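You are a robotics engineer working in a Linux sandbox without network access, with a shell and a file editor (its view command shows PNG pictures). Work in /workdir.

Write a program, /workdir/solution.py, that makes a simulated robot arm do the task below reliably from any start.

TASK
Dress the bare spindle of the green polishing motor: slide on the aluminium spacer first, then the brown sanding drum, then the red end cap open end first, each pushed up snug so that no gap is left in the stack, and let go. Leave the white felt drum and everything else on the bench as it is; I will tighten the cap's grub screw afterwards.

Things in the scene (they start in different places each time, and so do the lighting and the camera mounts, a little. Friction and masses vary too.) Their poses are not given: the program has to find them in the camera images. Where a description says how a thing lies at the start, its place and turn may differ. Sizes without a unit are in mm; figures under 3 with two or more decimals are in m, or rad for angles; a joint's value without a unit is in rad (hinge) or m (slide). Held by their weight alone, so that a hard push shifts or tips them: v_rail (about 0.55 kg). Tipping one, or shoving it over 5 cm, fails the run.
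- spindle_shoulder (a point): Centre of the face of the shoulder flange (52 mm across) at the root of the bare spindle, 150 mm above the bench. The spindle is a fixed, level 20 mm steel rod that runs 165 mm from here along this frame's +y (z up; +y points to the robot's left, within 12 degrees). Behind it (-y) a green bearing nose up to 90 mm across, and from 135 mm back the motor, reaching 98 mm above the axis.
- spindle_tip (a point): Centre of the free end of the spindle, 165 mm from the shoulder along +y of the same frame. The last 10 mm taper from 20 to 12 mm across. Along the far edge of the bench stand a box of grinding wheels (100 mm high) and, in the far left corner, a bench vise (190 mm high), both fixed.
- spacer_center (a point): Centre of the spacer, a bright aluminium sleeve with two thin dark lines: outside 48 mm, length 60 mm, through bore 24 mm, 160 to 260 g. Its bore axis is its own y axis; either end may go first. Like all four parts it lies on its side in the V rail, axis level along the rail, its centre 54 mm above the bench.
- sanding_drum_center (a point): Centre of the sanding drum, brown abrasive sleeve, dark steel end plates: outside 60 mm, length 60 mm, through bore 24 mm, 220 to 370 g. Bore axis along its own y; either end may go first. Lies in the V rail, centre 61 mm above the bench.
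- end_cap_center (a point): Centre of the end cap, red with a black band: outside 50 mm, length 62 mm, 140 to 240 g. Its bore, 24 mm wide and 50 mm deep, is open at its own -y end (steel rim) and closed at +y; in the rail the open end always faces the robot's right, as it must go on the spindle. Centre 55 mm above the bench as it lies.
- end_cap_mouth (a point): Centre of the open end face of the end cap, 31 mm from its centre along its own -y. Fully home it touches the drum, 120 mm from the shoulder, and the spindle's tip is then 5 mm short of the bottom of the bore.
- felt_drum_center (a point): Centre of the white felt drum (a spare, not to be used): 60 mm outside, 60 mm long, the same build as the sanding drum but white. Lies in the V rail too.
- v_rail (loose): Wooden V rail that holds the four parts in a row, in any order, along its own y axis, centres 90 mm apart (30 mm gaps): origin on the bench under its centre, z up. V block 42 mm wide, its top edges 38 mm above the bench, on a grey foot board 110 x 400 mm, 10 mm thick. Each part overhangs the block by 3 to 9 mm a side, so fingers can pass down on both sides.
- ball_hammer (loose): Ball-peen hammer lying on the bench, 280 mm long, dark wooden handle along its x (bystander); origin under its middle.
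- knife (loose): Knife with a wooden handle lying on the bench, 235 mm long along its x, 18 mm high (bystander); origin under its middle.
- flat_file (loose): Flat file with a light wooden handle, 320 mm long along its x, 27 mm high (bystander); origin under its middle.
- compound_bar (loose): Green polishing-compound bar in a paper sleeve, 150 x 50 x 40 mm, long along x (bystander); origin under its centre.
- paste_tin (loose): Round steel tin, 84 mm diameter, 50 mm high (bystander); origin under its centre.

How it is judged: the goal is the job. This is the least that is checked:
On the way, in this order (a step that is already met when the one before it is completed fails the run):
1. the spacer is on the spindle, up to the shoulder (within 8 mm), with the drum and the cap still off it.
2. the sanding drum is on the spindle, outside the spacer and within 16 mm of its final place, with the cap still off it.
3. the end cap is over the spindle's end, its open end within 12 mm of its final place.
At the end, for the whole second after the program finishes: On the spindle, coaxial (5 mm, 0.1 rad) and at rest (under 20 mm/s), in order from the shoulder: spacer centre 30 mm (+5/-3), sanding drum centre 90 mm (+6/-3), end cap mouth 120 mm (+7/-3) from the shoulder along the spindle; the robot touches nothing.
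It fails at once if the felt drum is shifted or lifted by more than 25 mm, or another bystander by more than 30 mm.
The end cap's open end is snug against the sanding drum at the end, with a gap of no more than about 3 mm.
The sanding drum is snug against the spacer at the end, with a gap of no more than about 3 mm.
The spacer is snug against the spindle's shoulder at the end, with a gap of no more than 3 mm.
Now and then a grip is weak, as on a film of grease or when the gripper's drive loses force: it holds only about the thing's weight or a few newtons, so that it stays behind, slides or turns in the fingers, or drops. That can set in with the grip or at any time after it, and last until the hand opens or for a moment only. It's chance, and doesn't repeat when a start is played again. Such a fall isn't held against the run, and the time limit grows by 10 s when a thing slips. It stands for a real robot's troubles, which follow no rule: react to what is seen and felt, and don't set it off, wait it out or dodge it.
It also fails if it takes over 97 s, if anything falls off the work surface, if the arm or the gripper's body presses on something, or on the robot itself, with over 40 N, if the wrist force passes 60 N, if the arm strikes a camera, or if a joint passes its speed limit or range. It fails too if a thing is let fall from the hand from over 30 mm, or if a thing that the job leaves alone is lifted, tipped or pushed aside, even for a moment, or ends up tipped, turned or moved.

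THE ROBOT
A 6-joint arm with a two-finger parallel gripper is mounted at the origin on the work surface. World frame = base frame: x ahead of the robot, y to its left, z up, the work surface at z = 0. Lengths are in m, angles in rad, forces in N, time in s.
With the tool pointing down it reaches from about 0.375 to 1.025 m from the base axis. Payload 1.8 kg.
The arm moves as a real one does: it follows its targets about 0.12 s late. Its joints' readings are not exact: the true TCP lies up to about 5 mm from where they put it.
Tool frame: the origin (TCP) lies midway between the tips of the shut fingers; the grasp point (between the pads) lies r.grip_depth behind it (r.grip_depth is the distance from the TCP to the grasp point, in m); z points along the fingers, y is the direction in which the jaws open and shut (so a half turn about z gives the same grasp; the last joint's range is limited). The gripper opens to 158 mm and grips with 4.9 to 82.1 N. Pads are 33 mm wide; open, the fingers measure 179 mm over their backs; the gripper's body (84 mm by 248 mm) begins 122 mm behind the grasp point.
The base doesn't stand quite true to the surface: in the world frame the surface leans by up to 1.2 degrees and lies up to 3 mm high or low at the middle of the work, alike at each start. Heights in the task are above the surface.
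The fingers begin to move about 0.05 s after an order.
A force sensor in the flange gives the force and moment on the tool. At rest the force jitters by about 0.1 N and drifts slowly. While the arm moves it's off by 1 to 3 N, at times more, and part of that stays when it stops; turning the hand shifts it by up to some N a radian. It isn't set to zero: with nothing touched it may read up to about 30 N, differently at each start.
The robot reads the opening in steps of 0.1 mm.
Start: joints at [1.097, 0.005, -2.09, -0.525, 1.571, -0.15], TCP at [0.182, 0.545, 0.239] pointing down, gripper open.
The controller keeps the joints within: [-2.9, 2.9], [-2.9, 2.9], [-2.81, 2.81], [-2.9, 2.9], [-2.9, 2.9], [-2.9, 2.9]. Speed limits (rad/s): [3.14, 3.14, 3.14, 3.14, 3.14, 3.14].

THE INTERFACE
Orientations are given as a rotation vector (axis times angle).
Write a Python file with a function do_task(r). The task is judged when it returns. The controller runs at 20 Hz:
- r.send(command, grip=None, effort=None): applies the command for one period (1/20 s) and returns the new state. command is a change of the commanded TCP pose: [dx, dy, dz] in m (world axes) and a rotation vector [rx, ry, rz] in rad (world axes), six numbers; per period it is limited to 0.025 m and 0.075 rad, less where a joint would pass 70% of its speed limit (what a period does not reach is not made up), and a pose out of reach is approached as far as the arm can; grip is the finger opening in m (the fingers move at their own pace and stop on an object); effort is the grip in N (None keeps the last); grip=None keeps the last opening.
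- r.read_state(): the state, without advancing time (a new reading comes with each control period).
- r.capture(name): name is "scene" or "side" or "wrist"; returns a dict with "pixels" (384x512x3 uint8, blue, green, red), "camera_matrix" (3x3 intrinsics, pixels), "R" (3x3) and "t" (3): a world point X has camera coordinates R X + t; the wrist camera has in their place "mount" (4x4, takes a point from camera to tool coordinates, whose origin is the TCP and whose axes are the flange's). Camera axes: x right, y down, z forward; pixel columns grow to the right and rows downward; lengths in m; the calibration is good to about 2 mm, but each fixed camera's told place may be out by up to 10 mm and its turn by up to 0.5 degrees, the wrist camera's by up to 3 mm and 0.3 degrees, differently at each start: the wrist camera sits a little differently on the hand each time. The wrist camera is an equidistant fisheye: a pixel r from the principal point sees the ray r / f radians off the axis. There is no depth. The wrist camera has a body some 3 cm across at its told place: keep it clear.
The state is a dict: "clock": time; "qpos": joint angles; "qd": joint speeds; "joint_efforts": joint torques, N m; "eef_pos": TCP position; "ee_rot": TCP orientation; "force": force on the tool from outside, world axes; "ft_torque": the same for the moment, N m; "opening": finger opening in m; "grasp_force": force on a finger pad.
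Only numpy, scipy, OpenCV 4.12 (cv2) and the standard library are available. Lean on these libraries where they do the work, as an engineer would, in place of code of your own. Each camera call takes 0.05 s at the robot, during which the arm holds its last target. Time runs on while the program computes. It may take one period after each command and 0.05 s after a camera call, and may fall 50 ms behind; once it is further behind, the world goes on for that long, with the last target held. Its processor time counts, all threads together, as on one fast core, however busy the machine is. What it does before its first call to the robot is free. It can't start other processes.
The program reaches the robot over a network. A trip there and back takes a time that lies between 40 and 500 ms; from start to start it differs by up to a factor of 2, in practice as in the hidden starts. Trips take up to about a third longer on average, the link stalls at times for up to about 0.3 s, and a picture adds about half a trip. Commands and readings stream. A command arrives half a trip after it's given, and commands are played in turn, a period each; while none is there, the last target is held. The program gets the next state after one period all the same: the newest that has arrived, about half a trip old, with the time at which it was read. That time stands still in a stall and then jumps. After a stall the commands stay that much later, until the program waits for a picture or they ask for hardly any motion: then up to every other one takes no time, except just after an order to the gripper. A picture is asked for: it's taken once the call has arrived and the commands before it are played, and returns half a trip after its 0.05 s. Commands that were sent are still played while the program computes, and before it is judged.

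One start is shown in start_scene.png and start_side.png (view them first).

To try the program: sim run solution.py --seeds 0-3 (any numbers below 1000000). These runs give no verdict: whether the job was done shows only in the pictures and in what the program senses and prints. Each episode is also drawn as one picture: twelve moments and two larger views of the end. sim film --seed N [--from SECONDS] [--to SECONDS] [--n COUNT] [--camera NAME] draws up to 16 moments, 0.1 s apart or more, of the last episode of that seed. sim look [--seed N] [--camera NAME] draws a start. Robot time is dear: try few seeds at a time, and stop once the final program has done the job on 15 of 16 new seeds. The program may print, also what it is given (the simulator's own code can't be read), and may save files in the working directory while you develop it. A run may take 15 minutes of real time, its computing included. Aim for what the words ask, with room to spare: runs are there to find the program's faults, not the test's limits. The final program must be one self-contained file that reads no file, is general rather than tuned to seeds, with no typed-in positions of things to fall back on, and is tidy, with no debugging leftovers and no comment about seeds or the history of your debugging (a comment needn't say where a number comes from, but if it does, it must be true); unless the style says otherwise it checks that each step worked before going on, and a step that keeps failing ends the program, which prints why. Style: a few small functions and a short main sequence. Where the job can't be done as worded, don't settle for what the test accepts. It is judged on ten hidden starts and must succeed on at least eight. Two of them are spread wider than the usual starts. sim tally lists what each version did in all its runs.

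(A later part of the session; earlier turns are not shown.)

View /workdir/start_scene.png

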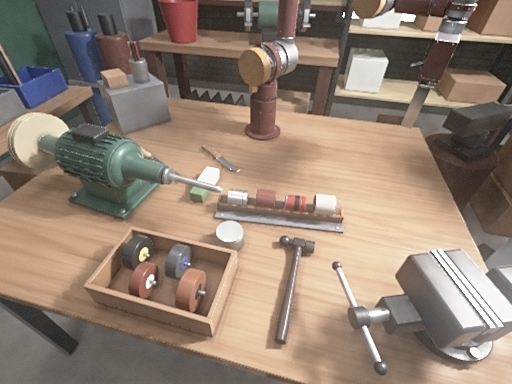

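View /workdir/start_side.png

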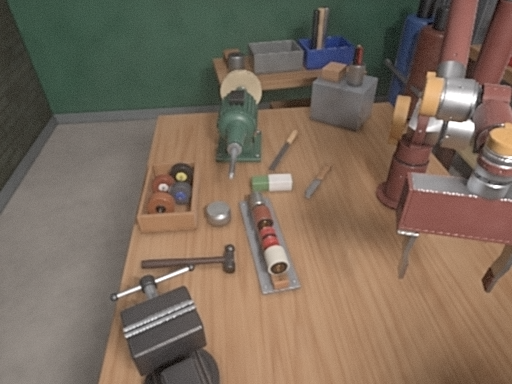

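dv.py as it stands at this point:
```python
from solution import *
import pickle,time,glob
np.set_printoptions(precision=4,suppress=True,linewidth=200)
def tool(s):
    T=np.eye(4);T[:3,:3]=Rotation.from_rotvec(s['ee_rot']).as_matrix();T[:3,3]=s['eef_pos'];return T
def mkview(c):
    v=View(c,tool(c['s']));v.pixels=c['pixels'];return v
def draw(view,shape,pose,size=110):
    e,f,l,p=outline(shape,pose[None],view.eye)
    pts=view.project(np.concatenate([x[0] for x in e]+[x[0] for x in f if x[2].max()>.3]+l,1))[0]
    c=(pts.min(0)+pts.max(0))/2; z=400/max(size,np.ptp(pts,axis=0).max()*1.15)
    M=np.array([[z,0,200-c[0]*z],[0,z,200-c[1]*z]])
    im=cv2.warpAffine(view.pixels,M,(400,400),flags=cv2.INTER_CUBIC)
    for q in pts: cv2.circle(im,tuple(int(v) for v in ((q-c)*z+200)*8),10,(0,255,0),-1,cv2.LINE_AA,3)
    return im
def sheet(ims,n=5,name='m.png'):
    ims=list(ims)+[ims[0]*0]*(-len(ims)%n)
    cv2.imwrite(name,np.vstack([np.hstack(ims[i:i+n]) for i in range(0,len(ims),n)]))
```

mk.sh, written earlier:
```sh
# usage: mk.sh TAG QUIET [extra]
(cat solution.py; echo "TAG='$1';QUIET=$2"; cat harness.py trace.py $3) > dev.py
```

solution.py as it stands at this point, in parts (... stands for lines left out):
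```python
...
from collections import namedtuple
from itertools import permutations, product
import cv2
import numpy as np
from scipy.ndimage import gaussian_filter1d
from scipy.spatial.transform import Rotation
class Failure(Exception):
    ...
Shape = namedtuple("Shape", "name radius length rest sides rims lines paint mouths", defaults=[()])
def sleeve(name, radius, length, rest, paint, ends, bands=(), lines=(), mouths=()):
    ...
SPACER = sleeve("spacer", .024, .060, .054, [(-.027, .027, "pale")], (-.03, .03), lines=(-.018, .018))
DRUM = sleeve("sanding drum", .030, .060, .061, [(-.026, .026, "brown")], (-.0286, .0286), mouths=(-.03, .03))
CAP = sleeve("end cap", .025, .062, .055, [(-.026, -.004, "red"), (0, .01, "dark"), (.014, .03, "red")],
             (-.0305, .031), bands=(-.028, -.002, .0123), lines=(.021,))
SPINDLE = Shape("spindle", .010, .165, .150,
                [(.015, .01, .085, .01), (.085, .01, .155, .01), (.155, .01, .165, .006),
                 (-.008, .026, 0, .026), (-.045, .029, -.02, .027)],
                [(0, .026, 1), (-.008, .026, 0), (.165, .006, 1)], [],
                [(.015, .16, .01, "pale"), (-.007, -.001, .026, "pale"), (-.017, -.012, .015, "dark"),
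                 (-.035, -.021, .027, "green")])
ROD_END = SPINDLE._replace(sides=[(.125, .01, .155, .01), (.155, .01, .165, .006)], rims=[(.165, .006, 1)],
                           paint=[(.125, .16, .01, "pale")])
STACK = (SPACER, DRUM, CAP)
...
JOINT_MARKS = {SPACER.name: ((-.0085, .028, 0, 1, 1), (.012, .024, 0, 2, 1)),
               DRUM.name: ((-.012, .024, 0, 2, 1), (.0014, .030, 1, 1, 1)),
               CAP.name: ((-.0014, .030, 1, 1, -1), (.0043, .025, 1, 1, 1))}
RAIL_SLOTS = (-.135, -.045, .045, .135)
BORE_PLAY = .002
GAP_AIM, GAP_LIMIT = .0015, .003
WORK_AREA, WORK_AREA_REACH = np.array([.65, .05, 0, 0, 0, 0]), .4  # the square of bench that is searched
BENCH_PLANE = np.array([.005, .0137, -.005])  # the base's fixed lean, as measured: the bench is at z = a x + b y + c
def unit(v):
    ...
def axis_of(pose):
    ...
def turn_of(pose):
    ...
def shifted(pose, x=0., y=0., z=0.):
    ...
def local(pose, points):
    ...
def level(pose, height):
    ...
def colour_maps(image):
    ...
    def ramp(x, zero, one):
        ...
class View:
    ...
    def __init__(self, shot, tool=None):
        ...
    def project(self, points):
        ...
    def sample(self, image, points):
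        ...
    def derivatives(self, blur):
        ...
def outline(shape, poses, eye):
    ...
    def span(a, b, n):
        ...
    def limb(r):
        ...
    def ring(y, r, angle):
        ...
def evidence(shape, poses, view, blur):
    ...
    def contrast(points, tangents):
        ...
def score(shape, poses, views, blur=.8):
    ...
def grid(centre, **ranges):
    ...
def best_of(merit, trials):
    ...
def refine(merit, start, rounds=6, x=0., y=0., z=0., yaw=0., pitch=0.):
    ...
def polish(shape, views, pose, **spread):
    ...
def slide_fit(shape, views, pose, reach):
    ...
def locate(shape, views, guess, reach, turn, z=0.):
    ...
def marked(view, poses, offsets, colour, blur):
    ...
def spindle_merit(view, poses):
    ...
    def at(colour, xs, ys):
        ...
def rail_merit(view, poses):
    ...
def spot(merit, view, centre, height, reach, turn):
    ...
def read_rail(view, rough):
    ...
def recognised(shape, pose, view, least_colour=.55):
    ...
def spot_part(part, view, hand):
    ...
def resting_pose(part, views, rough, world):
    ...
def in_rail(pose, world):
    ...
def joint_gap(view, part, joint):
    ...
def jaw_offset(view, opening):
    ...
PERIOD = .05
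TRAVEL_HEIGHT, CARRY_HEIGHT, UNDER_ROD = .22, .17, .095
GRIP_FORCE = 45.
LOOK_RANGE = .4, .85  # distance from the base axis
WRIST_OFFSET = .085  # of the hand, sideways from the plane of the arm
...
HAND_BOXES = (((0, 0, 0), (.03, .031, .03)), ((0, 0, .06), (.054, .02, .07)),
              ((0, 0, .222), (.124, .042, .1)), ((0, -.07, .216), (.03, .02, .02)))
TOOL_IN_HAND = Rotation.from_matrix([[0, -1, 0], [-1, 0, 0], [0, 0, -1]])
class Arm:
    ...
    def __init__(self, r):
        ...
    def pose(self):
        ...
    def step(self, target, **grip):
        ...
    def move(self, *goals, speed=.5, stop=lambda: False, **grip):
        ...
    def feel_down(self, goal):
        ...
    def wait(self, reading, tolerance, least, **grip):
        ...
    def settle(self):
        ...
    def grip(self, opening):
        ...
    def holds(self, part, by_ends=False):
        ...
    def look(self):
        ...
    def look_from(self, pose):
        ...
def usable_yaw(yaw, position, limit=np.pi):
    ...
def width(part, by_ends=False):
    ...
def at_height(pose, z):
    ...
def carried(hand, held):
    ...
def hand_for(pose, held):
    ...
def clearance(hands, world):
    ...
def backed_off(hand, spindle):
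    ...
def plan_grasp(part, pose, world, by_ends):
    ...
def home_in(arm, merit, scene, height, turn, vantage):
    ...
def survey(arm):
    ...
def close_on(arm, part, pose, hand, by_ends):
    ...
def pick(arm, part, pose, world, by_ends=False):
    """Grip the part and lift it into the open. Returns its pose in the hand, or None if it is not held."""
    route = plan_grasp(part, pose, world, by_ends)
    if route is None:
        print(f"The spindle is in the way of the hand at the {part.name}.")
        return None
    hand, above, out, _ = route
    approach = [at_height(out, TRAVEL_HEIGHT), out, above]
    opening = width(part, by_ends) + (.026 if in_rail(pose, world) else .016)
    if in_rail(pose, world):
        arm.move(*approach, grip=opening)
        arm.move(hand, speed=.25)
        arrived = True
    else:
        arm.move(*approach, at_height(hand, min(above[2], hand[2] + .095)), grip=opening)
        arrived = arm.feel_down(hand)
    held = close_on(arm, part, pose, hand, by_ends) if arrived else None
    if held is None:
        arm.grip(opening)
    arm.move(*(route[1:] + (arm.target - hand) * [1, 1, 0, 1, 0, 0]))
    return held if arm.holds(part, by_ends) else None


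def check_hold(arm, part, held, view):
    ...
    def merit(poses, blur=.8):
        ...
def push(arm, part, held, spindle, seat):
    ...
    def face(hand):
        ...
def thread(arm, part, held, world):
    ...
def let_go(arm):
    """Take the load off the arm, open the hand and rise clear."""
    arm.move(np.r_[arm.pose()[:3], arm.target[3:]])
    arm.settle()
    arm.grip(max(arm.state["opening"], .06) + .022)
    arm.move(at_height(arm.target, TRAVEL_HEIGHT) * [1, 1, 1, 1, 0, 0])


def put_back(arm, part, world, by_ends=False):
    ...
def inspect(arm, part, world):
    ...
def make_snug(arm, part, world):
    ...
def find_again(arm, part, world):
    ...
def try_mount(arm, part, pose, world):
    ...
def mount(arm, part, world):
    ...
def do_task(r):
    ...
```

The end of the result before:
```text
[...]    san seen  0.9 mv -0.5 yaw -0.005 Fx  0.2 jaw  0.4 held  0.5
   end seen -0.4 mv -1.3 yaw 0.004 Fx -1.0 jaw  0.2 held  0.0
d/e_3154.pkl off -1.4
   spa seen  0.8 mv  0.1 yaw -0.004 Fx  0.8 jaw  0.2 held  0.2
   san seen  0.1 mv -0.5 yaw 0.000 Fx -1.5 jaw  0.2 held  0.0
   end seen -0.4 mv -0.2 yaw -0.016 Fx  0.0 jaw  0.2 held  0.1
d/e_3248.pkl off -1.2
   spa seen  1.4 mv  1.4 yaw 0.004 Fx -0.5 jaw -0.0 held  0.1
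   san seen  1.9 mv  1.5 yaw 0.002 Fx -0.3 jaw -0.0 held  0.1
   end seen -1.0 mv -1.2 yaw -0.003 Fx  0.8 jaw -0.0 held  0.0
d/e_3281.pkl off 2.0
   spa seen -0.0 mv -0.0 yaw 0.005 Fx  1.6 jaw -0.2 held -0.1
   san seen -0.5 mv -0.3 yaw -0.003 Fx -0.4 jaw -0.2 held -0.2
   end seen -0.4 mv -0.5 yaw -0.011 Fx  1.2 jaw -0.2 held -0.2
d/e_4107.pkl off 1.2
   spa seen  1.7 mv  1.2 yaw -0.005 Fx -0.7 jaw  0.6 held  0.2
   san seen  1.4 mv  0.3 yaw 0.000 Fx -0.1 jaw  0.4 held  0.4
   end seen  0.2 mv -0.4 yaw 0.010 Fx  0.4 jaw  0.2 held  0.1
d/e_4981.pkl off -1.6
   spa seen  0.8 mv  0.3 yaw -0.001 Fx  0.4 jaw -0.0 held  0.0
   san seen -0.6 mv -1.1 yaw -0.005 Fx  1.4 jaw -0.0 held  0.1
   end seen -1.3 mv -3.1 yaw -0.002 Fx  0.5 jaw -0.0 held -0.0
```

```bash
cd /workdir && sim tally | tail -2; cat > t6.py <<'E'
from dv import *
import sys
GD=.0115
def handpose(s):
    t=Rotation.from_rotvec(s['ee_rot']);yaw,roll,pitch=(t*TOOL_IN_HAND.inv()).as_euler('ZYX')
    return np.r_[s['eef_pos']-t.apply([0,0,GD]),yaw,pitch,roll]
shots,log,notes=pickle.load(open(sys.argv[1],'rb'))
clk=np.array([l[3]['clock'] for l in log])
for n in [n for n in notes if n[0]=='close_on'][:int(sys.argv[2])]:
    c=shots[n[3]];h=handpose(c['s']);i0=np.searchsorted(clk,c['s']['clock']);i1=np.searchsorted(clk,n[2])
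    print(n[1])
    for i in range(i0-8,i1+16):
        cmd,g,e,s=log[i];p=handpose(s)
        print('%.2f'%s['clock'],'cmd',(turn_of(h).inv().apply(cmd-log[i0-1][0])*1e3).round(1),'pos',(local(h,p[:3])*1e3).round(1),'yaw %.3f'%(p[3]-h[3]),'F',turn_of(h).inv().apply(s['force']-c['s']['force']).round(1),'op %.1f'%(s['opening']*1e3),'gf %.0f'%s['grasp_force'],'<' if i in(i0,i1) else '')
E
python3 t6.py d/F_2011.pkl 2
```

```text
version 13, dev.py: 3 runs, on seeds 121,138,203; peak wrist force 21 N, highest fall 1 mm, largest shift of a thing to be left alone 5 mm
version 14, solution.py as it stands: 4 runs, on seeds 200-203; peak wrist force 12 N, highest fall 1 mm, largest shift of a thing to be left alone 5 mm
['spacer']
9.66 cmd [0.  0.  0.9] pos [ 2.4  0.6 26.1] yaw -0.000 F [-1.   1.3 -1. ] op 74.0 gf 0 
9.71 cmd [0. 0. 0.] pos [ 2.   0.4 16.6] yaw -0.000 F [ 1.3  1.1 -1.4] op 74.0 gf 0 
9.76 cmd [0. 0. 0.] pos [1.6 0.2 8.9] yaw -0.000 F [ 1.3  0.1 -1.2] op 74.0 gf 0 
9.81 cmd [0. 0. 0.] pos [1.1 0.  3.7] yaw -0.000 F [ 1.   0.4 -2.1] op 74.0 gf 0 
9.86 cmd [0. 0. 0.] pos [0.9 0.  1.2] yaw -0.000 F [ 0.5  0.1 -1.7] op 74.0 gf 0 
9.91 cmd [0. 0. 0.] pos [1.2 0.2 0.7] yaw -0.000 F [ 0.6  1.  -0.5] op 74.0 gf 0 
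9.96 cmd [0. 0. 0.] pos [1.5 0.2 0.8] yaw -0.000 F [ 0.5  1.3 -0.1] op 74.0 gf 0 
10.01 cmd [0. 0. 0.] pos [1.4 0.2 0.8] yaw -0.000 F [ 0.7  0.9 -0.1] op 74.0 gf 0 
10.20 cmd [-1.1 -0.3 -1.1] pos [-0.3  0.  -0.3] yaw 0.000 F [ 0.2  0.6 -0.6] op 74.0 gf 0 <
10.25 cmd [-2.4 -0.6 -2.6] pos [-0.7 -0.1 -0.7] yaw -0.000 F [ 0.4 -0.2  0.1] op 74.0 gf 0 
10.30 cmd [-2.5 -0.6 -2.7] pos [-1.  -0.1 -1.1] yaw -0.001 F [ 0.6  0.1 -0.1] op 74.0 gf 0 
10.35 cmd [-2.5 -0.6 -2.7] pos [-1.6 -0.2 -1.8] yaw -0.005 F [ 1.3 -0.3  0.7] op 74.0 gf 0 
10.40 cmd [-2.5 -0.6 -2.7] pos [-3.1 -0.5 -3.3] yaw -0.008 F [ 0.8  0.3 -0.2] op 74.0 gf 0 
10.45 cmd [-2.5 -0.6 -2.7] pos [-4.7 -0.6 -4.6] yaw -0.009 F [-0.5  0.4 -0.6] op 74.0 gf 0 
10.50 cmd [-2.5 -0.6 -2.7] pos [-4.9 -0.6 -4.8] yaw -0.010 F [ 0.7  0.5 -0.9] op 74.0 gf 0 
10.55 cmd [-2.5 -0.6 -2.7] pos [-4.4 -0.6 -4.6] yaw -0.010 F [ 0.8  0.8 -0.4] op 74.0 gf 0 
10.60 cmd [-2.5 -0.6 -2.7] pos [-4.2 -0.6 -4.4] yaw -0.010 F [ 0.6  0.2 -0.4] op 74.0 gf 0 
10.65 cmd [-2.5 -0.6 -2.7] pos [-4.4 -0.6 -4.6] yaw -0.010 F [-0.1  0.2 -1. ] op 74.0 gf 0 
10.70 cmd [-2.5 -0.6 -2.7] pos [-4.4 -0.6 -4.6] yaw -0.010 F [ 0.5  0.1 -0.8] op 69.1 gf 0 
10.75 cmd [-2.5 -0.6 -2.7] pos [-4.3 -0.6 -4.4] yaw -0.010 F [ 0.9  0.2 -0.2] op 57.7 gf 0 
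10.80 cmd [-2.5 -0.6 -2.7] pos [-3.2 -0.8 -3.8] yaw -0.010 F [ 2.3 -0.5 -1.2] op 47.6 gf 45 
10.85 cmd [-2.5 -0.6 -2.7] pos [-3.6 -0.8 -4. ] yaw -0.010 F [2.9 0.6 1.1] op 47.6 gf 46 
10.90 cmd [-2.5 -0.6 -2.7] pos [-3.5 -0.8 -4. ] yaw -0.010 F [ 2.3  0.7 -0.6] op 47.6 gf 45 
10.95 cmd [-2.5 -0.6 -2.7] pos [-3.5 -0.8 -4. ] yaw -0.010 F [ 1.8  0.7 -0.5] op 47.6 gf 45 
11.00 cmd [-2.5 -0.6 -2.7] pos [-3.5 -0.8 -4. ] yaw -0.010 F [ 2.1  0.7 -0.3] op 47.6 gf 45 <
11.05 cmd [-2.5 -0.6 -0.5] pos [-3.5 -0.8 -4. ] yaw -0.010 F [ 1.8  0.8 -0.1] op 47.6 gf 45 
11.10 cmd [-2.5 -0.5  5.4] pos [-3.5 -0.8 -4. ] yaw -0.010 F [ 2.   0.3 -0.3] op 47.6 gf 45 
11.15 cmd [-2.4 -0.4 14.4] pos [-3.5 -0.8 -4. ] yaw -0.010 F [ 1.8  0.4 -0.3] op 47.6 gf 45 
11.20 cmd [-2.3 -0.2 25.9] pos [-4.  -0.9 -3.7] yaw -0.011 F [ 5.8  1.9 -5. ] op 47.6 gf 44 
11.25 cmd [-2.3 -0.  39.1] pos [-7.1 -1.9 -1.5] yaw -0.012 F [ 3.6  0.6 -4.4] op 47.6 gf 45 
11.30 cmd [-2.2  0.2 53.3] pos [-10.8  -2.1   3.6] yaw -0.012 F [-0.9  0.8 -4.6] op 47.6 gf 45 
11.35 cmd [-2.1  0.4 67.8] pos [-12.7  -2.   12.1] yaw -0.011 F [-1.   0.9 -5.3] op 47.6 gf 45 
11.40 cmd [-2.1  0.6 81.9] pos [-12.1  -2.   24.4] yaw -0.012 F [ 0.  -0.3 -5.3] op 47.6 gf 45 
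11.45 cmd [-2.   0.8 95. ] pos [-10.6  -1.5  38.7] yaw -0.011 F [ 0.8  0.7 -3.4] op 47.6 gf 45 
11.50 cmd [ -1.9   1.  106.3] pos [-9.4 -1.  53.5] yaw -0.011 F [ 1.2  0.5 -2.6] op 47.6 gf 45 
11.55 cmd [ -1.9   1.1 115.2] pos [-8.8 -0.9 67.9] yaw -0.011 F [ 0.3  0.3 -2.4] op 47.6 gf 45 
11.60 cmd [ -1.9   1.2 120.9] pos [-8.3 -0.5 81.5] yaw -0.011 F [-0.   0.2 -1.1] op 47.6 gf 45 
11.65 cmd [ -1.9   1.2 122.7] pos [-7.7 -0.2 93.8] yaw -0.011 F [-0.6  1.1 -0.7] op 47.6 gf 45 
11.70 cmd [ -0.1   0.1 122.3] pos [ -7.   -0.1 104. ] yaw -0.011 F [ 0.   0.7 -0.9] op 47.6 gf 45 
11.75 cmd [  4.9  -3.1 121.2] pos [ -6.4   0.2 111.4] yaw -0.011 F [-0.   1.5  0.3] op 47.6 gf 45 
['sanding drum']
22.56 cmd [0. 0. 0.] pos [ 1.   0.1 17. ] yaw -0.000 F [-0.1 -0.2 -0.6] op 86.0 gf 0 
22.61 cmd [0. 0. 0.] pos [ 0.5 -0.2  8.9] yaw -0.000 F [ 0.1  0.1 -0.8] op 86.0 gf 0 
22.66 cmd [0. 0. 0.] pos [ 0.1 -0.5  3.3] yaw -0.000 F [-1.  -0.5 -1.1] op 86.0 gf 0 
22.71 cmd [0. 0. 0.] pos [-0.1 -0.5  0.7] yaw -0.000 F [-1.  -0.5 -1.1] op 86.0 gf 0 
22.76 cmd [0. 0. 0.] pos [ 0.5 -0.1  0.3] yaw -0.000 F [-1.2 -0.2  0.3] op 86.0 gf 0 
22.81 cmd [0. 0. 0.] pos [1.2 0.2 0.7] yaw -0.000 F [-0.6 -0.2  1.4] op 86.0 gf 0 
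22.86 cmd [0. 0. 0.] pos [1.4 0.3 1. ] yaw -0.000 F [-0.6 -0.1  0.9] op 86.0 gf 0 
22.91 cmd [0. 0. 0.] pos [1.  0.2 0.7] yaw -0.000 F [-1.   0.6  0.3] op 86.0 gf 0 
23.09 cmd [-1.5 -0.1 -0.8] pos [-0.3 -0.1 -0.4] yaw -0.000 F [ 0.1 -0.2  0.7] op 86.0 gf 0 <
23.14 cmd [-3.9 -0.3 -2. ] pos [-0.7 -0.2 -0.8] yaw -0.000 F [ 0.6 -0.2  0.4] op 86.0 gf 0 
23.19 cmd [-4.5 -0.3 -2.2] pos [-0.7 -0.2 -0.9] yaw -0.002 F [0.6 0.1 0.3] op 86.0 gf 0 
23.24 cmd [-4.5 -0.3 -2.2] pos [-1.3 -0.5 -1.2] yaw -0.006 F [0.4 0.4 0.7] op 86.0 gf 0 
23.29 cmd [-4.5 -0.3 -2.2] pos [-3.  -0.9 -2.2] yaw -0.010 F [-0.8 -0.5  1.2] op 86.0 gf 0 
23.34 cmd [-4.5 -0.3 -2.2] pos [-5.  -1.5 -3.5] yaw -0.013 F [-1.8 -0.8  0.2] op 86.0 gf 0 
23.39 cmd [-4.5 -0.3 -2.2] pos [-5.7 -1.8 -4.1] yaw -0.014 F [-1.4 -0.7  0.2] op 86.0 gf 0 
23.44 cmd [-4.5 -0.3 -2.2] pos [-5.4 -1.7 -3.9] yaw -0.015 F [-0.6 -0.5  0.5] op 86.0 gf 0 
23.49 cmd [-4.5 -0.3 -2.2] pos [-5.  -1.5 -3.6] yaw -0.015 F [-0.1 -0.1  0.9] op 86.0 gf 0 
23.54 cmd [-4.5 -0.3 -2.2] pos [-5.1 -1.6 -3.6] yaw -0.015 F [-0.3 -0.1  0.6] op 86.0 gf 0 
23.59 cmd [-4.5 -0.3 -2.2] pos [-5.3 -1.6 -3.8] yaw -0.015 F [-0.7 -0.1  0.6] op 86.0 gf 0 
23.64 cmd [-4.5 -0.3 -2.2] pos [-5.1 -1.6 -3.7] yaw -0.015 F [-0.3 -0.5  0.7] op 86.0 gf 0 
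23.69 cmd [-4.5 -0.3 -2.2] pos [-5.  -1.6 -3.6] yaw -0.015 F [-0.3 -0.3  1. ] op 86.0 gf 0 
23.74 cmd [-4.5 -0.3 -2.2] pos [-5.2 -1.6 -3.7] yaw -0.015 F [-0.5 -0.2  0.5] op 81.2 gf 0 
23.79 cmd [-4.5 -0.3 -2.2] pos [-5.2 -1.6 -3.7] yaw -0.015 F [-0.2 -0.  -0. ] op 69.6 gf 0 
23.84 cmd [-4.5 -0.3 -2.2] pos [-4.6 -1.8 -3.4] yaw -0.015 F [ 1.4 -1.1 -2.3] op 59.6 gf 45 
23.89 cmd [-4.5 -0.3 -2.2] pos [-4.7 -1.7 -3.4] yaw -0.015 F [ 1.6 -0.5 -0.3] op 59.6 gf 45 
23.94 cmd [-4.5 -0.3 -2.2] pos [-4.7 -1.7 -3.4] yaw -0.015 F [ 1.1 -0.5  0.5] op 59.6 gf 45 
23.99 cmd [-4.5 -0.3 -2.2] pos [-4.7 -1.7 -3.4] yaw -0.015 F [ 0.8 -0.8 -0. ] op 59.6 gf 45 
24.04 cmd [-4.5 -0.3 -2.2] pos [-4.7 -1.7 -3.4] yaw -0.015 F [ 0.9 -0.6 -0.9] op 59.6 gf 45 <
24.09 cmd [-4.4 -0.3 -0.1] pos [-4.7 -1.7 -3.4] yaw -0.015 F [ 1.  -0.7 -0.8] op 59.6 gf 45 
24.14 cmd [-4.4 -0.2  5.8] pos [-4.7 -1.7 -3.4] yaw -0.015 F [ 1.1 -0.5 -0.4] op 59.6 gf 45 
24.19 cmd [-4.4 -0.1 14.8] pos [-4.7 -1.7 -3.4] yaw -0.015 F [ 0.9 -0.9 -0.3] op 59.6 gf 45 
24.24 cmd [-4.4  0.  26.1] pos [-5.1 -1.7 -3.1] yaw -0.016 F [ 1.9  0.5 -2.2] op 59.6 gf 45 
24.29 cmd [-4.3  0.2 39. ] pos [-8.1 -2.7 -1.2] yaw -0.016 F [ 0.1 -1.3 -5.3] op 59.6 gf 45 
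24.34 cmd [-4.3  0.4 52.8] pos [-12.2  -3.1   3.4] yaw -0.015 F [-2.4 -0.2 -6.2] op 59.6 gf 45 
24.39 cmd [-4.2  0.6 66.8] pos [-13.7  -3.1  12.1] yaw -0.015 F [-2.  -0.7 -6.4] op 59.6 gf 45 
24.44 cmd [-4.2  0.8 80.2] pos [-12.6  -2.8  24.5] yaw -0.015 F [-1.2 -0.8 -4.4] op 59.6 gf 45 
24.49 cmd [-4.1  1.  92.3] pos [-10.9  -1.9  38.8] yaw -0.015 F [-0.7  0.5 -3.6] op 59.6 gf 45 
24.54 cmd [ -4.1   1.1 102.5] pos [-9.9 -1.3 53.1] yaw -0.014 F [-0.6  0.4 -2.8] op 59.6 gf 45 
24.59 cmd [ -4.1   1.2 110. ] pos [-9.4 -0.9 66.9] yaw -0.014 F [-0.  -0.7 -2.8] op 59.6 gf 45 
24.64 cmd [ -4.1   1.3 114. ] pos [-9.  -0.5 79.7] yaw -0.014 F [-0.7 -0.4 -2.2] op 59.6 gf 45 
24.69 cmd [ -4.    1.3 114.5] pos [-8.4 -0.1 91. ] yaw -0.014 F [-0.6  0.5 -1.5] op 59.6 gf 45 
24.74 cmd [ -2.7  -0.4 114.2] pos [ -7.8   0.2 100.1] yaw -0.014 F [ 0.3 -0.3 -0.7] op 59.6 gf 45 
24.79 cmd [  0.9  -5.3 113.5] pos [ -7.3   0.5 106. ] yaw -0.014 F [-0.9  0.  -0.4] op 59.6 gf 45
```

```bash
cd /workdir && python3 - <<'E'
s=open('solution.py').read()
def rep(a,b):
    global s
    assert s.count(a)==1,a
    s=s.replace(a,b)
rep("""    arm.move(*(route[1:] + (arm.target - hand) * [1, 1, 0, 1, 0, 0]))
""","""    way_out = route[1:] + (arm.target - hand) * [1, 1, 0, 1, 0, 0]
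    arm.move(way_out[0], speed=.1)  # a brisk start swings the arm sideways, which would drag the rail
    arm.move(*way_out[1:])
""")
rep("""    arm.move(at_height(arm.target, TRAVEL_HEIGHT) * [1, 1, 1, 1, 0, 0])
""","""    arm.move(at_height(arm.target, TRAVEL_HEIGHT) * [1, 1, 1, 1, 0, 0], speed=.15)
""")
open('solution.py','w').write(s)
E
sh mk.sh G 2; sim run dev.py --seeds 203 | head -14; sim tally | tail -2; python3 t6.py d/G_2011.pkl 1 | tail -18
```

```text
seed 203: ran (49.17 s, 2.29 s of it while the program computed)
  peaks (forces smoothed over 0.04 s; joint_speed as a share of its limit): {'wrist_N': 12.98, 'joint_speed': 0.4}
  printed:
    7.4 survey {'rail': array([-0.1  ,  0.348]), 'spacer': array([-0.107,  0.309]), 'sanding drum': array([-0.091,  0.396]), 'end cap': array([-0.073,  0.487])} 
    18.7 push spacer None ('maxF', array([ 1.5, 13. ,  2.6]), 'part', array([ 0.0014,  0.0306, -0.0011]))
    21.5 inspect spacer -0.1 
    The spacer is on at 21.6 s; gap seen: 0.0 mm.
    31.7 push sanding drum None ('maxF', array([ 1.6, 11.4,  2.8]), 'part', array([ 0.0011,  0.0906, -0.0006]))
    34.3 inspect sanding drum 0.4 
    The sanding drum is on at 34.5 s; gap seen: 0.4 mm.
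    44.9 push end cap None ('maxF', array([ 2. , 11.4,  2.1]), 'part', array([ 0.0011,  0.1525, -0.0001]))
    47.6 inspect end cap 0.9 
    The end cap is on at 47.8 s; gap seen: 0.9 mm.
    log 2011
version 15, dev.py: 1 runs, on seeds 203; peak wrist force 13 N, highest fall 0 mm, largest shift of a thing to be left alone 3 mm
The program as it stands hasn't run.
11.04 cmd [-2.6 -1.  -2.5] pos [-3.6 -1.  -3.8] yaw -0.013 F [0.9 0.8 0.2] op 47.6 gf 45 
11.09 cmd [-2.6 -1.  -2.5] pos [-3.6 -1.  -3.9] yaw -0.013 F [0.2 0.9 0.5] op 47.6 gf 46 
11.14 cmd [-2.6 -1.  -2.5] pos [-3.6 -1.  -3.9] yaw -0.014 F [0.9 0.9 1.2] op 47.6 gf 46 <
11.19 cmd [-2.6 -1.  -2.3] pos [-3.6 -1.  -3.9] yaw -0.014 F [0.7 1.3 0.7] op 47.6 gf 46 
11.24 cmd [-2.6 -1.  -1.5] pos [-3.6 -1.  -3.9] yaw -0.014 F [0.4 1.8 0.6] op 47.6 gf 46 
11.29 cmd [-2.6 -0.9 -0.3] pos [-3.6 -1.  -3.9] yaw -0.014 F [0.6 1.7 1.1] op 47.6 gf 46 
11.34 cmd [-2.5 -0.9  1.4] pos [-3.6 -1.1 -3.9] yaw -0.014 F [0.8 2.2 0.4] op 47.6 gf 46 
11.39 cmd [-2.5 -0.9  3.5] pos [-3.6 -1.1 -3.9] yaw -0.014 F [1.  2.6 0.3] op 47.6 gf 45 
11.44 cmd [-2.5 -0.9  6. ] pos [-3.8 -1.1 -3.7] yaw -0.014 F [ 3.4  3.3 -2.5] op 47.6 gf 45 
11.49 cmd [-2.5 -0.8  8.9] pos [-4.9 -2.1 -3.1] yaw -0.015 F [ 3.1  1.4 -3. ] op 47.6 gf 45 
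11.54 cmd [-2.5 -0.8 12.1] pos [-6.2 -2.9 -1.9] yaw -0.015 F [ 1.9  0.6 -3.9] op 47.6 gf 45 
11.59 cmd [-2.5 -0.7 15.6] pos [-7.1 -3.1  0.1] yaw -0.015 F [ 0.2  0.4 -3. ] op 47.6 gf 45 
11.64 cmd [-2.5 -0.7 19.4] pos [-7.9 -3.   2.7] yaw -0.015 F [-0.   0.2 -2.6] op 47.6 gf 45 
11.69 cmd [-2.4 -0.6 23.4] pos [-8.3 -3.   5.9] yaw -0.015 F [-0.4  0.  -3.2] op 47.6 gf 45 
11.74 cmd [-2.4 -0.5 27.6] pos [-8.1 -3.   9.6] yaw -0.015 F [-0.6  0.5 -3. ] op 47.6 gf 45 
11.79 cmd [-2.4 -0.5 32.1] pos [-7.2 -2.8 14. ] yaw -0.015 F [-0.3  1.6 -2.7] op 47.6 gf 45 
11.84 cmd [-2.4 -0.4 36.7] pos [-6.1 -2.6 18.7] yaw -0.015 F [ 0.   0.2 -2.1] op 47.6 gf 45 
11.89 cmd [-2.4 -0.3 41.4] pos [-5.4 -2.5 23.4] yaw -0.015 F [ 0.5  0.4 -2. ] op 47.6 gf 45
```

```bash
cd /workdir && sim run solution.py --seeds 204-207 | grep -v drawn; sim tally | tail -1
```

```text
seed 204: ran (49.76 s, 1.97 s of it while the program computed)
  peaks (forces smoothed over 0.04 s; joint_speed as a share of its limit): {'wrist_N': 14.45, 'joint_speed': 0.42}
  printed:
    The spacer is on at 22.8 s; gap seen: 0.0 mm.
    The sanding drum is on at 35.8 s; gap seen: 0.0 mm.
    The end cap is on at 48.4 s; gap seen: 1.0 mm.
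seed 205: ran (50.37 s, 2.05 s of it while the program computed)
  peaks (forces smoothed over 0.04 s; joint_speed as a share of its limit): {'wrist_N': 12.07, 'joint_speed': 0.29}
  printed:
    The spacer is on at 22.2 s; gap seen: 0.1 mm.
    The sanding drum is on at 35.6 s; gap seen: 0.5 mm.
    The end cap is on at 49.0 s; gap seen: 0.7 mm.
seed 206: ran (49.98 s, 2.15 s of it while the program computed)
  peaks (forces smoothed over 0.04 s; joint_speed as a share of its limit): {'wrist_N': 12.3, 'joint_speed': 0.32}
  printed:
    The spacer is on at 23.4 s; gap seen: 0.0 mm.
    The sanding drum is on at 35.9 s; gap seen: 0.5 mm.
    The end cap is on at 48.6 s; gap seen: 0.9 mm.
seed 207: ran (48.93 s, 2.04 s of it while the program computed)
  peaks (forces smoothed over 0.04 s; joint_speed as a share of its limit): {'wrist_N': 14.83, 'joint_speed': 0.34}
  printed:
    The spacer is on at 21.2 s; gap seen: 0.5 mm.
    The sanding drum is on at 34.8 s; gap seen: 0.2 mm.
    The end cap is on at 47.5 s; gap seen: 0.7 mm.
4 run
version 16, solution.py as it stands: 4 runs, on seeds 204-207; peak wrist force 15 N, highest fall 1 mm, largest shift of a thing to be left alone 1 mm
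```

```bash
cd /workdir && sim run solution.py --seeds 208-211 | grep -v drawn; sim tally | tail -1
```

```text
seed 208: ran (49.36 s, 1.92 s of it while the program computed)
  peaks (forces smoothed over 0.04 s; joint_speed as a share of its limit): {'wrist_N': 12.04, 'joint_speed': 0.32}
  printed:
    The spacer is on at 21.5 s; gap seen: 0.0 mm.
    The sanding drum is on at 35.9 s; gap seen: 0.5 mm.
    The end cap is on at 48.0 s; gap seen: 0.8 mm.
seed 209: ran (48.56 s, 1.84 s of it while the program computed)
  peaks (forces smoothed over 0.04 s; joint_speed as a share of its limit): {'wrist_N': 11.71, 'joint_speed': 0.3}
  printed:
    The spacer is on at 21.2 s; gap seen: 0.2 mm.
    The sanding drum is on at 34.6 s; gap seen: 0.0 mm.
    The end cap is on at 47.2 s; gap seen: 0.1 mm.
seed 210: ran (58.43 s, 1.81 s of it while the program computed)
  peaks (forces smoothed over 0.04 s; joint_speed as a share of its limit): {'wrist_N': 27.08, 'joint_speed': 0.35}
  printed:
    The spacer is on at 23.0 s; gap seen: 0.0 mm.
    The sanding drum did not go on at try 1.
    The sanding drum is on at 43.4 s; gap seen: 0.4 mm.
    The end cap is on at 57.0 s; gap seen: 1.0 mm.
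seed 211: ran (51.58 s, 1.9 s of it while the program computed)
  peaks (forces smoothed over 0.04 s; joint_speed as a share of its limit): {'wrist_N': 11.86, 'joint_speed': 0.34}
  printed:
    The spacer is on at 22.9 s; gap seen: 0.0 mm.
    The sanding drum is on at 37.5 s; gap seen: 0.6 mm.
    The end cap is on at 50.2 s; gap seen: 0.8 mm.
4 run
version 16, solution.py as it stands: 8 runs, on seeds 204-211; peak wrist force 27 N, highest fall 1 mm, largest shift of a thing to be left alone 1 mm
```

```bash
cd /workdir && sim film --seed 210 --from 26 --to 34 --n 12 --camera wrist; cp $(ls -t pics/part_*_210.png | head -1) m2.png; sim run solution.py --seeds 212-215 | grep -v drawn; sim tally | tail -1
```

View /workdir/m2.png

```text
picture: /workdir/pics/part_8_210.png
seed 212: ran (49.92 s, 2.05 s of it while the program computed)
  peaks (forces smoothed over 0.04 s; joint_speed as a share of its limit): {'wrist_N': 12.6, 'joint_speed': 0.3}
  printed:
    The spacer is on at 22.2 s; gap seen: 0.0 mm.
    The sanding drum is on at 35.7 s; gap seen: 0.0 mm.
    The end cap is on at 48.5 s; gap seen: 1.2 mm.
seed 213: ran (50.36 s, 1.73 s of it while the program computed)
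  peaks (forces smoothed over 0.04 s; joint_speed as a share of its limit): {'wrist_N': 12.22, 'joint_speed': 0.37}
  printed:
    The spacer is on at 21.6 s; gap seen: 0.0 mm.
    The sanding drum is on at 34.9 s; gap seen: 0.0 mm.
    The end cap is on at 49.0 s; gap seen: 1.3 mm.
seed 214: ran (47.53 s, 1.98 s of it while the program computed)
  peaks (forces smoothed over 0.04 s; joint_speed as a share of its limit): {'wrist_N': 12.85, 'joint_speed': 0.31}
  printed:
    The spacer is on at 20.9 s; gap seen: 0.1 mm.
    The sanding drum is on at 33.9 s; gap seen: 0.0 mm.
    The end cap is on at 46.2 s; gap seen: 0.6 mm.
seed 215: ran (49.75 s, 1.82 s of it while the program computed)
  peaks (forces smoothed over 0.04 s; joint_speed as a share of its limit): {'wrist_N': 13.31, 'joint_speed': 0.33}
  printed:
    The spacer is on at 22.4 s; gap seen: 0.3 mm.
    The sanding drum is on at 35.4 s; gap seen: 0.0 mm.
    The end cap is on at 48.4 s; gap seen: 1.2 mm.
4 run
version 16, solution.py as it stands: 12 runs, on seeds 204-215; peak wrist force 27 N, highest fall 1 mm, largest shift of a thing to be left alone 2 mm
```

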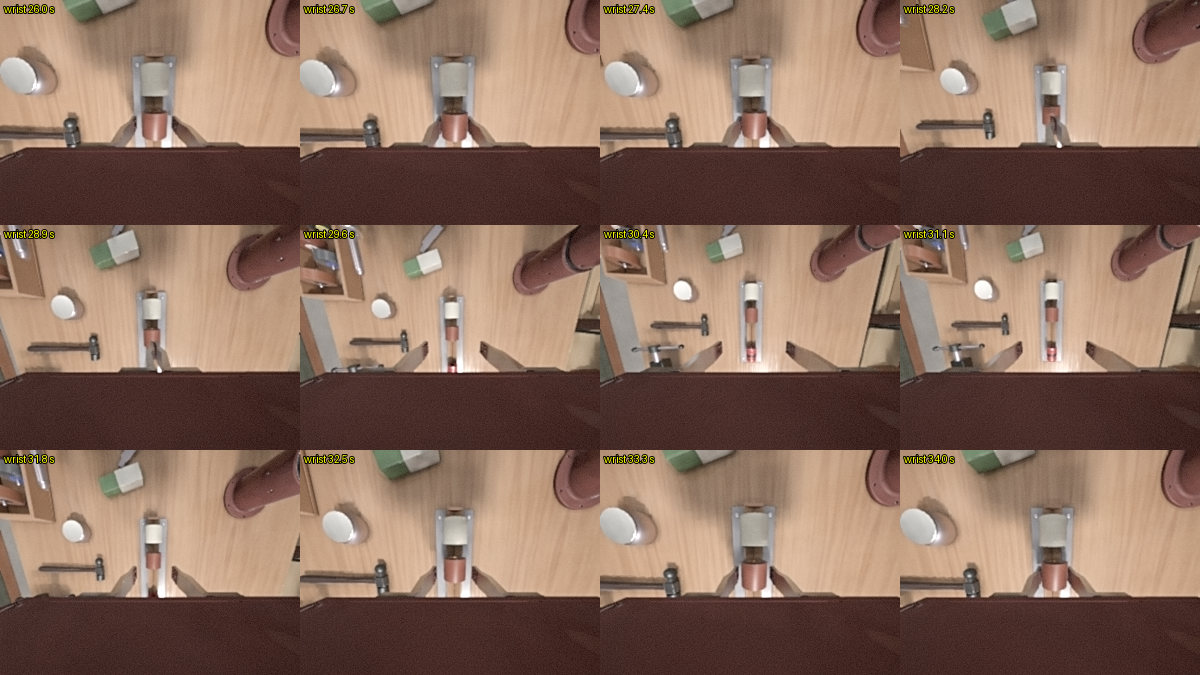

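```bash
cd /workdir && sim run solution.py --seeds 216-219 | grep -v drawn; sim tally | tail -1; python3 - <<'E'
import cv2,numpy as np,glob,os
o=[]
for s in range(204,220):
    im=cv2.imread(sorted(glob.glob(f'pics/film_*_{s}.png'),key=os.path.getmtime)[-1])[675:]
    w=cv2.resize(im[90:290,250:360],(165,300),interpolation=cv2.INTER_CUBIC);t=np.hstack([w,im[100:400,760:1020]]).copy()
    cv2.putText(t,str(s),(4,18),0,.6,(0,0,0),2);o.append(t)
cv2.imwrite('m.png',np.vstack([np.hstack(o[i:i+4]) for i in range(0,16,4)]))
E
```

View /workdir/m.png

```text
seed 216: ran (49.6 s, 2.0 s of it while the program computed)
  peaks (forces smoothed over 0.04 s; joint_speed as a share of its limit): {'wrist_N': 11.6, 'joint_speed': 0.32}
  printed:
    The spacer is on at 21.6 s; gap seen: 0.3 mm.
    The sanding drum is on at 35.3 s; gap seen: 0.0 mm.
    The end cap is on at 48.2 s; gap seen: 1.0 mm.
seed 217: ran (52.74 s, 1.71 s of it while the program computed)
  peaks (forces smoothed over 0.04 s; joint_speed as a share of its limit): {'wrist_N': 13.87, 'joint_speed': 0.34}
  printed:
    The spacer is on at 23.3 s; gap seen: 0.0 mm.
    The sanding drum is on at 37.8 s; gap seen: 0.1 mm.
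    The end cap is on at 51.4 s; gap seen: 0.9 mm.
seed 218: ran (51.21 s, 1.74 s of it while the program computed)
  peaks (forces smoothed over 0.04 s; joint_speed as a share of its limit): {'wrist_N': 12.49, 'joint_speed': 0.57}
  printed:
    The spacer is on at 24.2 s; gap seen: 0.2 mm.
    The sanding drum is on at 36.4 s; gap seen: 0.6 mm.
    The end cap is on at 49.8 s; gap seen: 0.9 mm.
seed 219: ran (51.45 s, 1.93 s of it while the program computed)
  peaks (forces smoothed over 0.04 s; joint_speed as a share of its limit): {'wrist_N': 11.83, 'joint_speed': 0.55}
  printed:
    The spacer is on at 22.5 s; gap seen: 0.2 mm.
    The sanding drum is on at 37.5 s; gap seen: 0.0 mm.
    The end cap is on at 50.0 s; gap seen: 0.4 mm.
4 run
version 16, solution.py as it stands: 16 runs, on seeds 204-219; peak wrist force 27 N, highest fall 1 mm, largest shift of a thing to be left alone 2 mm
```

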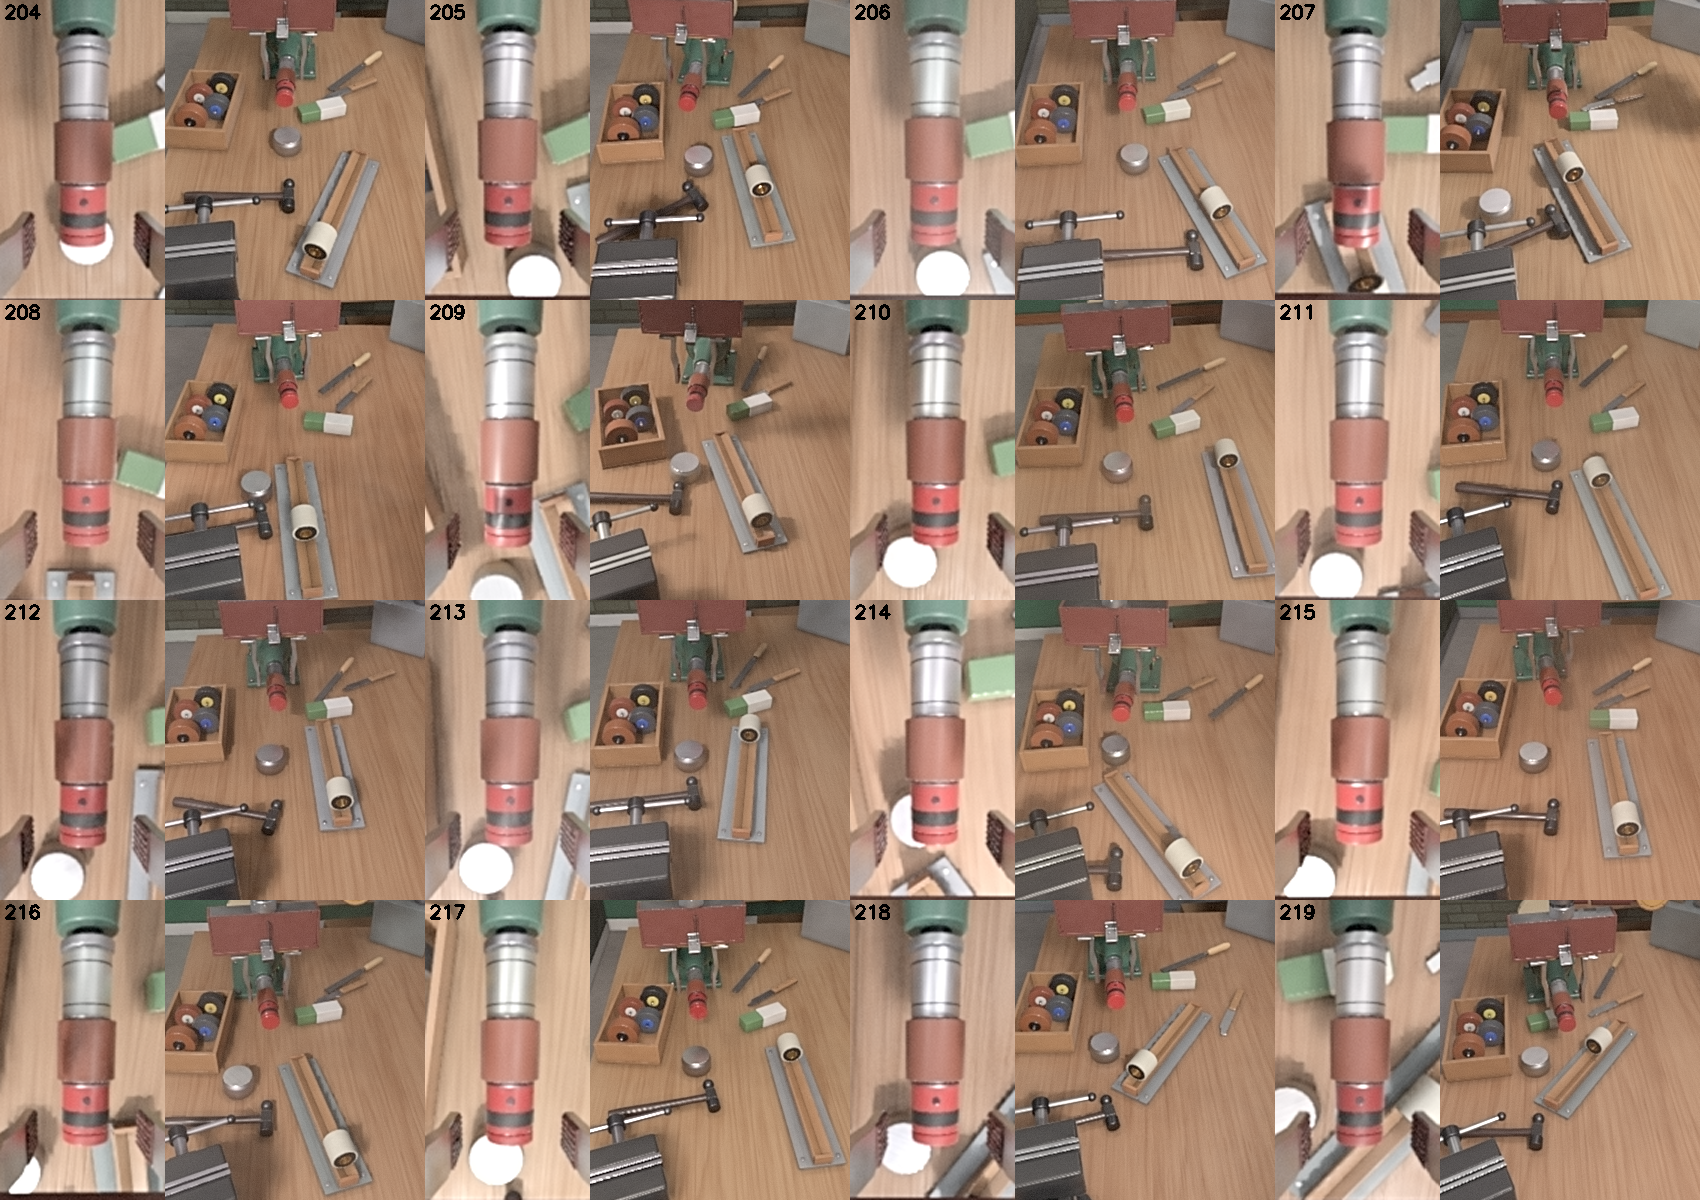

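```bash
cd /workdir && cat > t7.py <<'E'
from dv import *
import sys; sys.path.insert(0,'d'); import solution_v11 as old
S={p.name:p for p in STACK};O={p.name:p for p in old.STACK}
def handpose(s):
    t=Rotation.from_rotvec(s['ee_rot']);yaw,roll,pitch=(t*TOOL_IN_HAND.inv()).as_euler('ZYX')
    return np.r_[s['eef_pos']-t.apply([0,0,.0115]),yaw,pitch,roll]
for f in sorted(glob.glob('d/*_*.pkl')):
    try: shots,log,notes=pickle.load(open(f,'rb'))
    except Exception: continue
    if not isinstance(notes,list) or not notes or not isinstance(notes[0],tuple): continue
    w=[n[4] for n in notes if n[0]=='survey']
    for n in notes:
        if n[0]=='spot_part' and n[4] is not None:
            c=shots[n[3]];v=mkview(c);h=handpose(c['s']);k=n[1][0]
            a,b=spot_part(S[k],v,h),old.spot_part(O[k],v,h)
            print(f,k,'same' if (a is None and b is None) or np.allclose(a,b) else 'DIFF')
            if a is not None and w:
                p=resting_pose(S[k],[v,mkview(shots[n[3]+1]),mkview(shots[n[3]+2])],a,w[0])
                for e in (False,True):
                    r,q=plan_grasp(S[k],p,w[0],e),old.plan_grasp(O[k],p,w[0],e)
                    print('    ',e,None if r is None else r[0].round(3),None if q is None else q[0].round(3))
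E
python3 t7.py; grep -nE "seed|open\(|pickle|debug" solution.py; sim tally | tail -1
```

```text
d/b_1513.pkl end cap same
     False [0.729 0.084 0.029 0.083 0.013 0.24 ] [ 0.727  0.084  0.027  0.083 -0.237  0.12 ]
     True [0.727 0.084 0.019 1.654 0.013 0.   ] [0.727 0.084 0.019 1.654 0.013 0.   ]
d/b_2342.pkl spacer same
     False [ 0.617  0.106  0.018 -0.161  0.014  0.   ] [ 0.617  0.106  0.018 -0.161  0.014  0.   ]
     True [ 0.617  0.107  0.029  1.41  -0.436  0.12 ] None
d/b_2385.pkl spacer same
     False [0.599 0.261 0.02  0.765 0.006 0.   ] [0.599 0.261 0.02  0.765 0.006 0.   ]
     True [0.599 0.261 0.02  2.336 0.006 0.   ] [0.599 0.261 0.02  2.336 0.006 0.   ]
d/b_2385.pkl spacer same
d/b_2385.pkl spacer same
d/b_6718.pkl spacer same
     False [ 0.514  0.375  0.021  1.84  -0.008  0.   ] [ 0.514  0.375  0.021  1.84  -0.008  0.   ]
     True [ 0.514  0.375  0.021  3.411 -0.008  0.   ] [ 0.514  0.375  0.021  3.411 -0.008  0.   ]
d/b_6721.pkl sanding drum same
     False None None
     True [0.615 0.072 0.034 1.545 0.464 0.24 ] None
d/b_947.pkl sanding drum same
     False None None
     True [ 0.608  0.086  0.036  1.56  -0.636  0.24 ] None
version 16, solution.py as it stands: 16 runs, on seeds 204-219; peak wrist force 27 N, highest fall 1 mm, largest shift of a thing to be left alone 2 mm
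```

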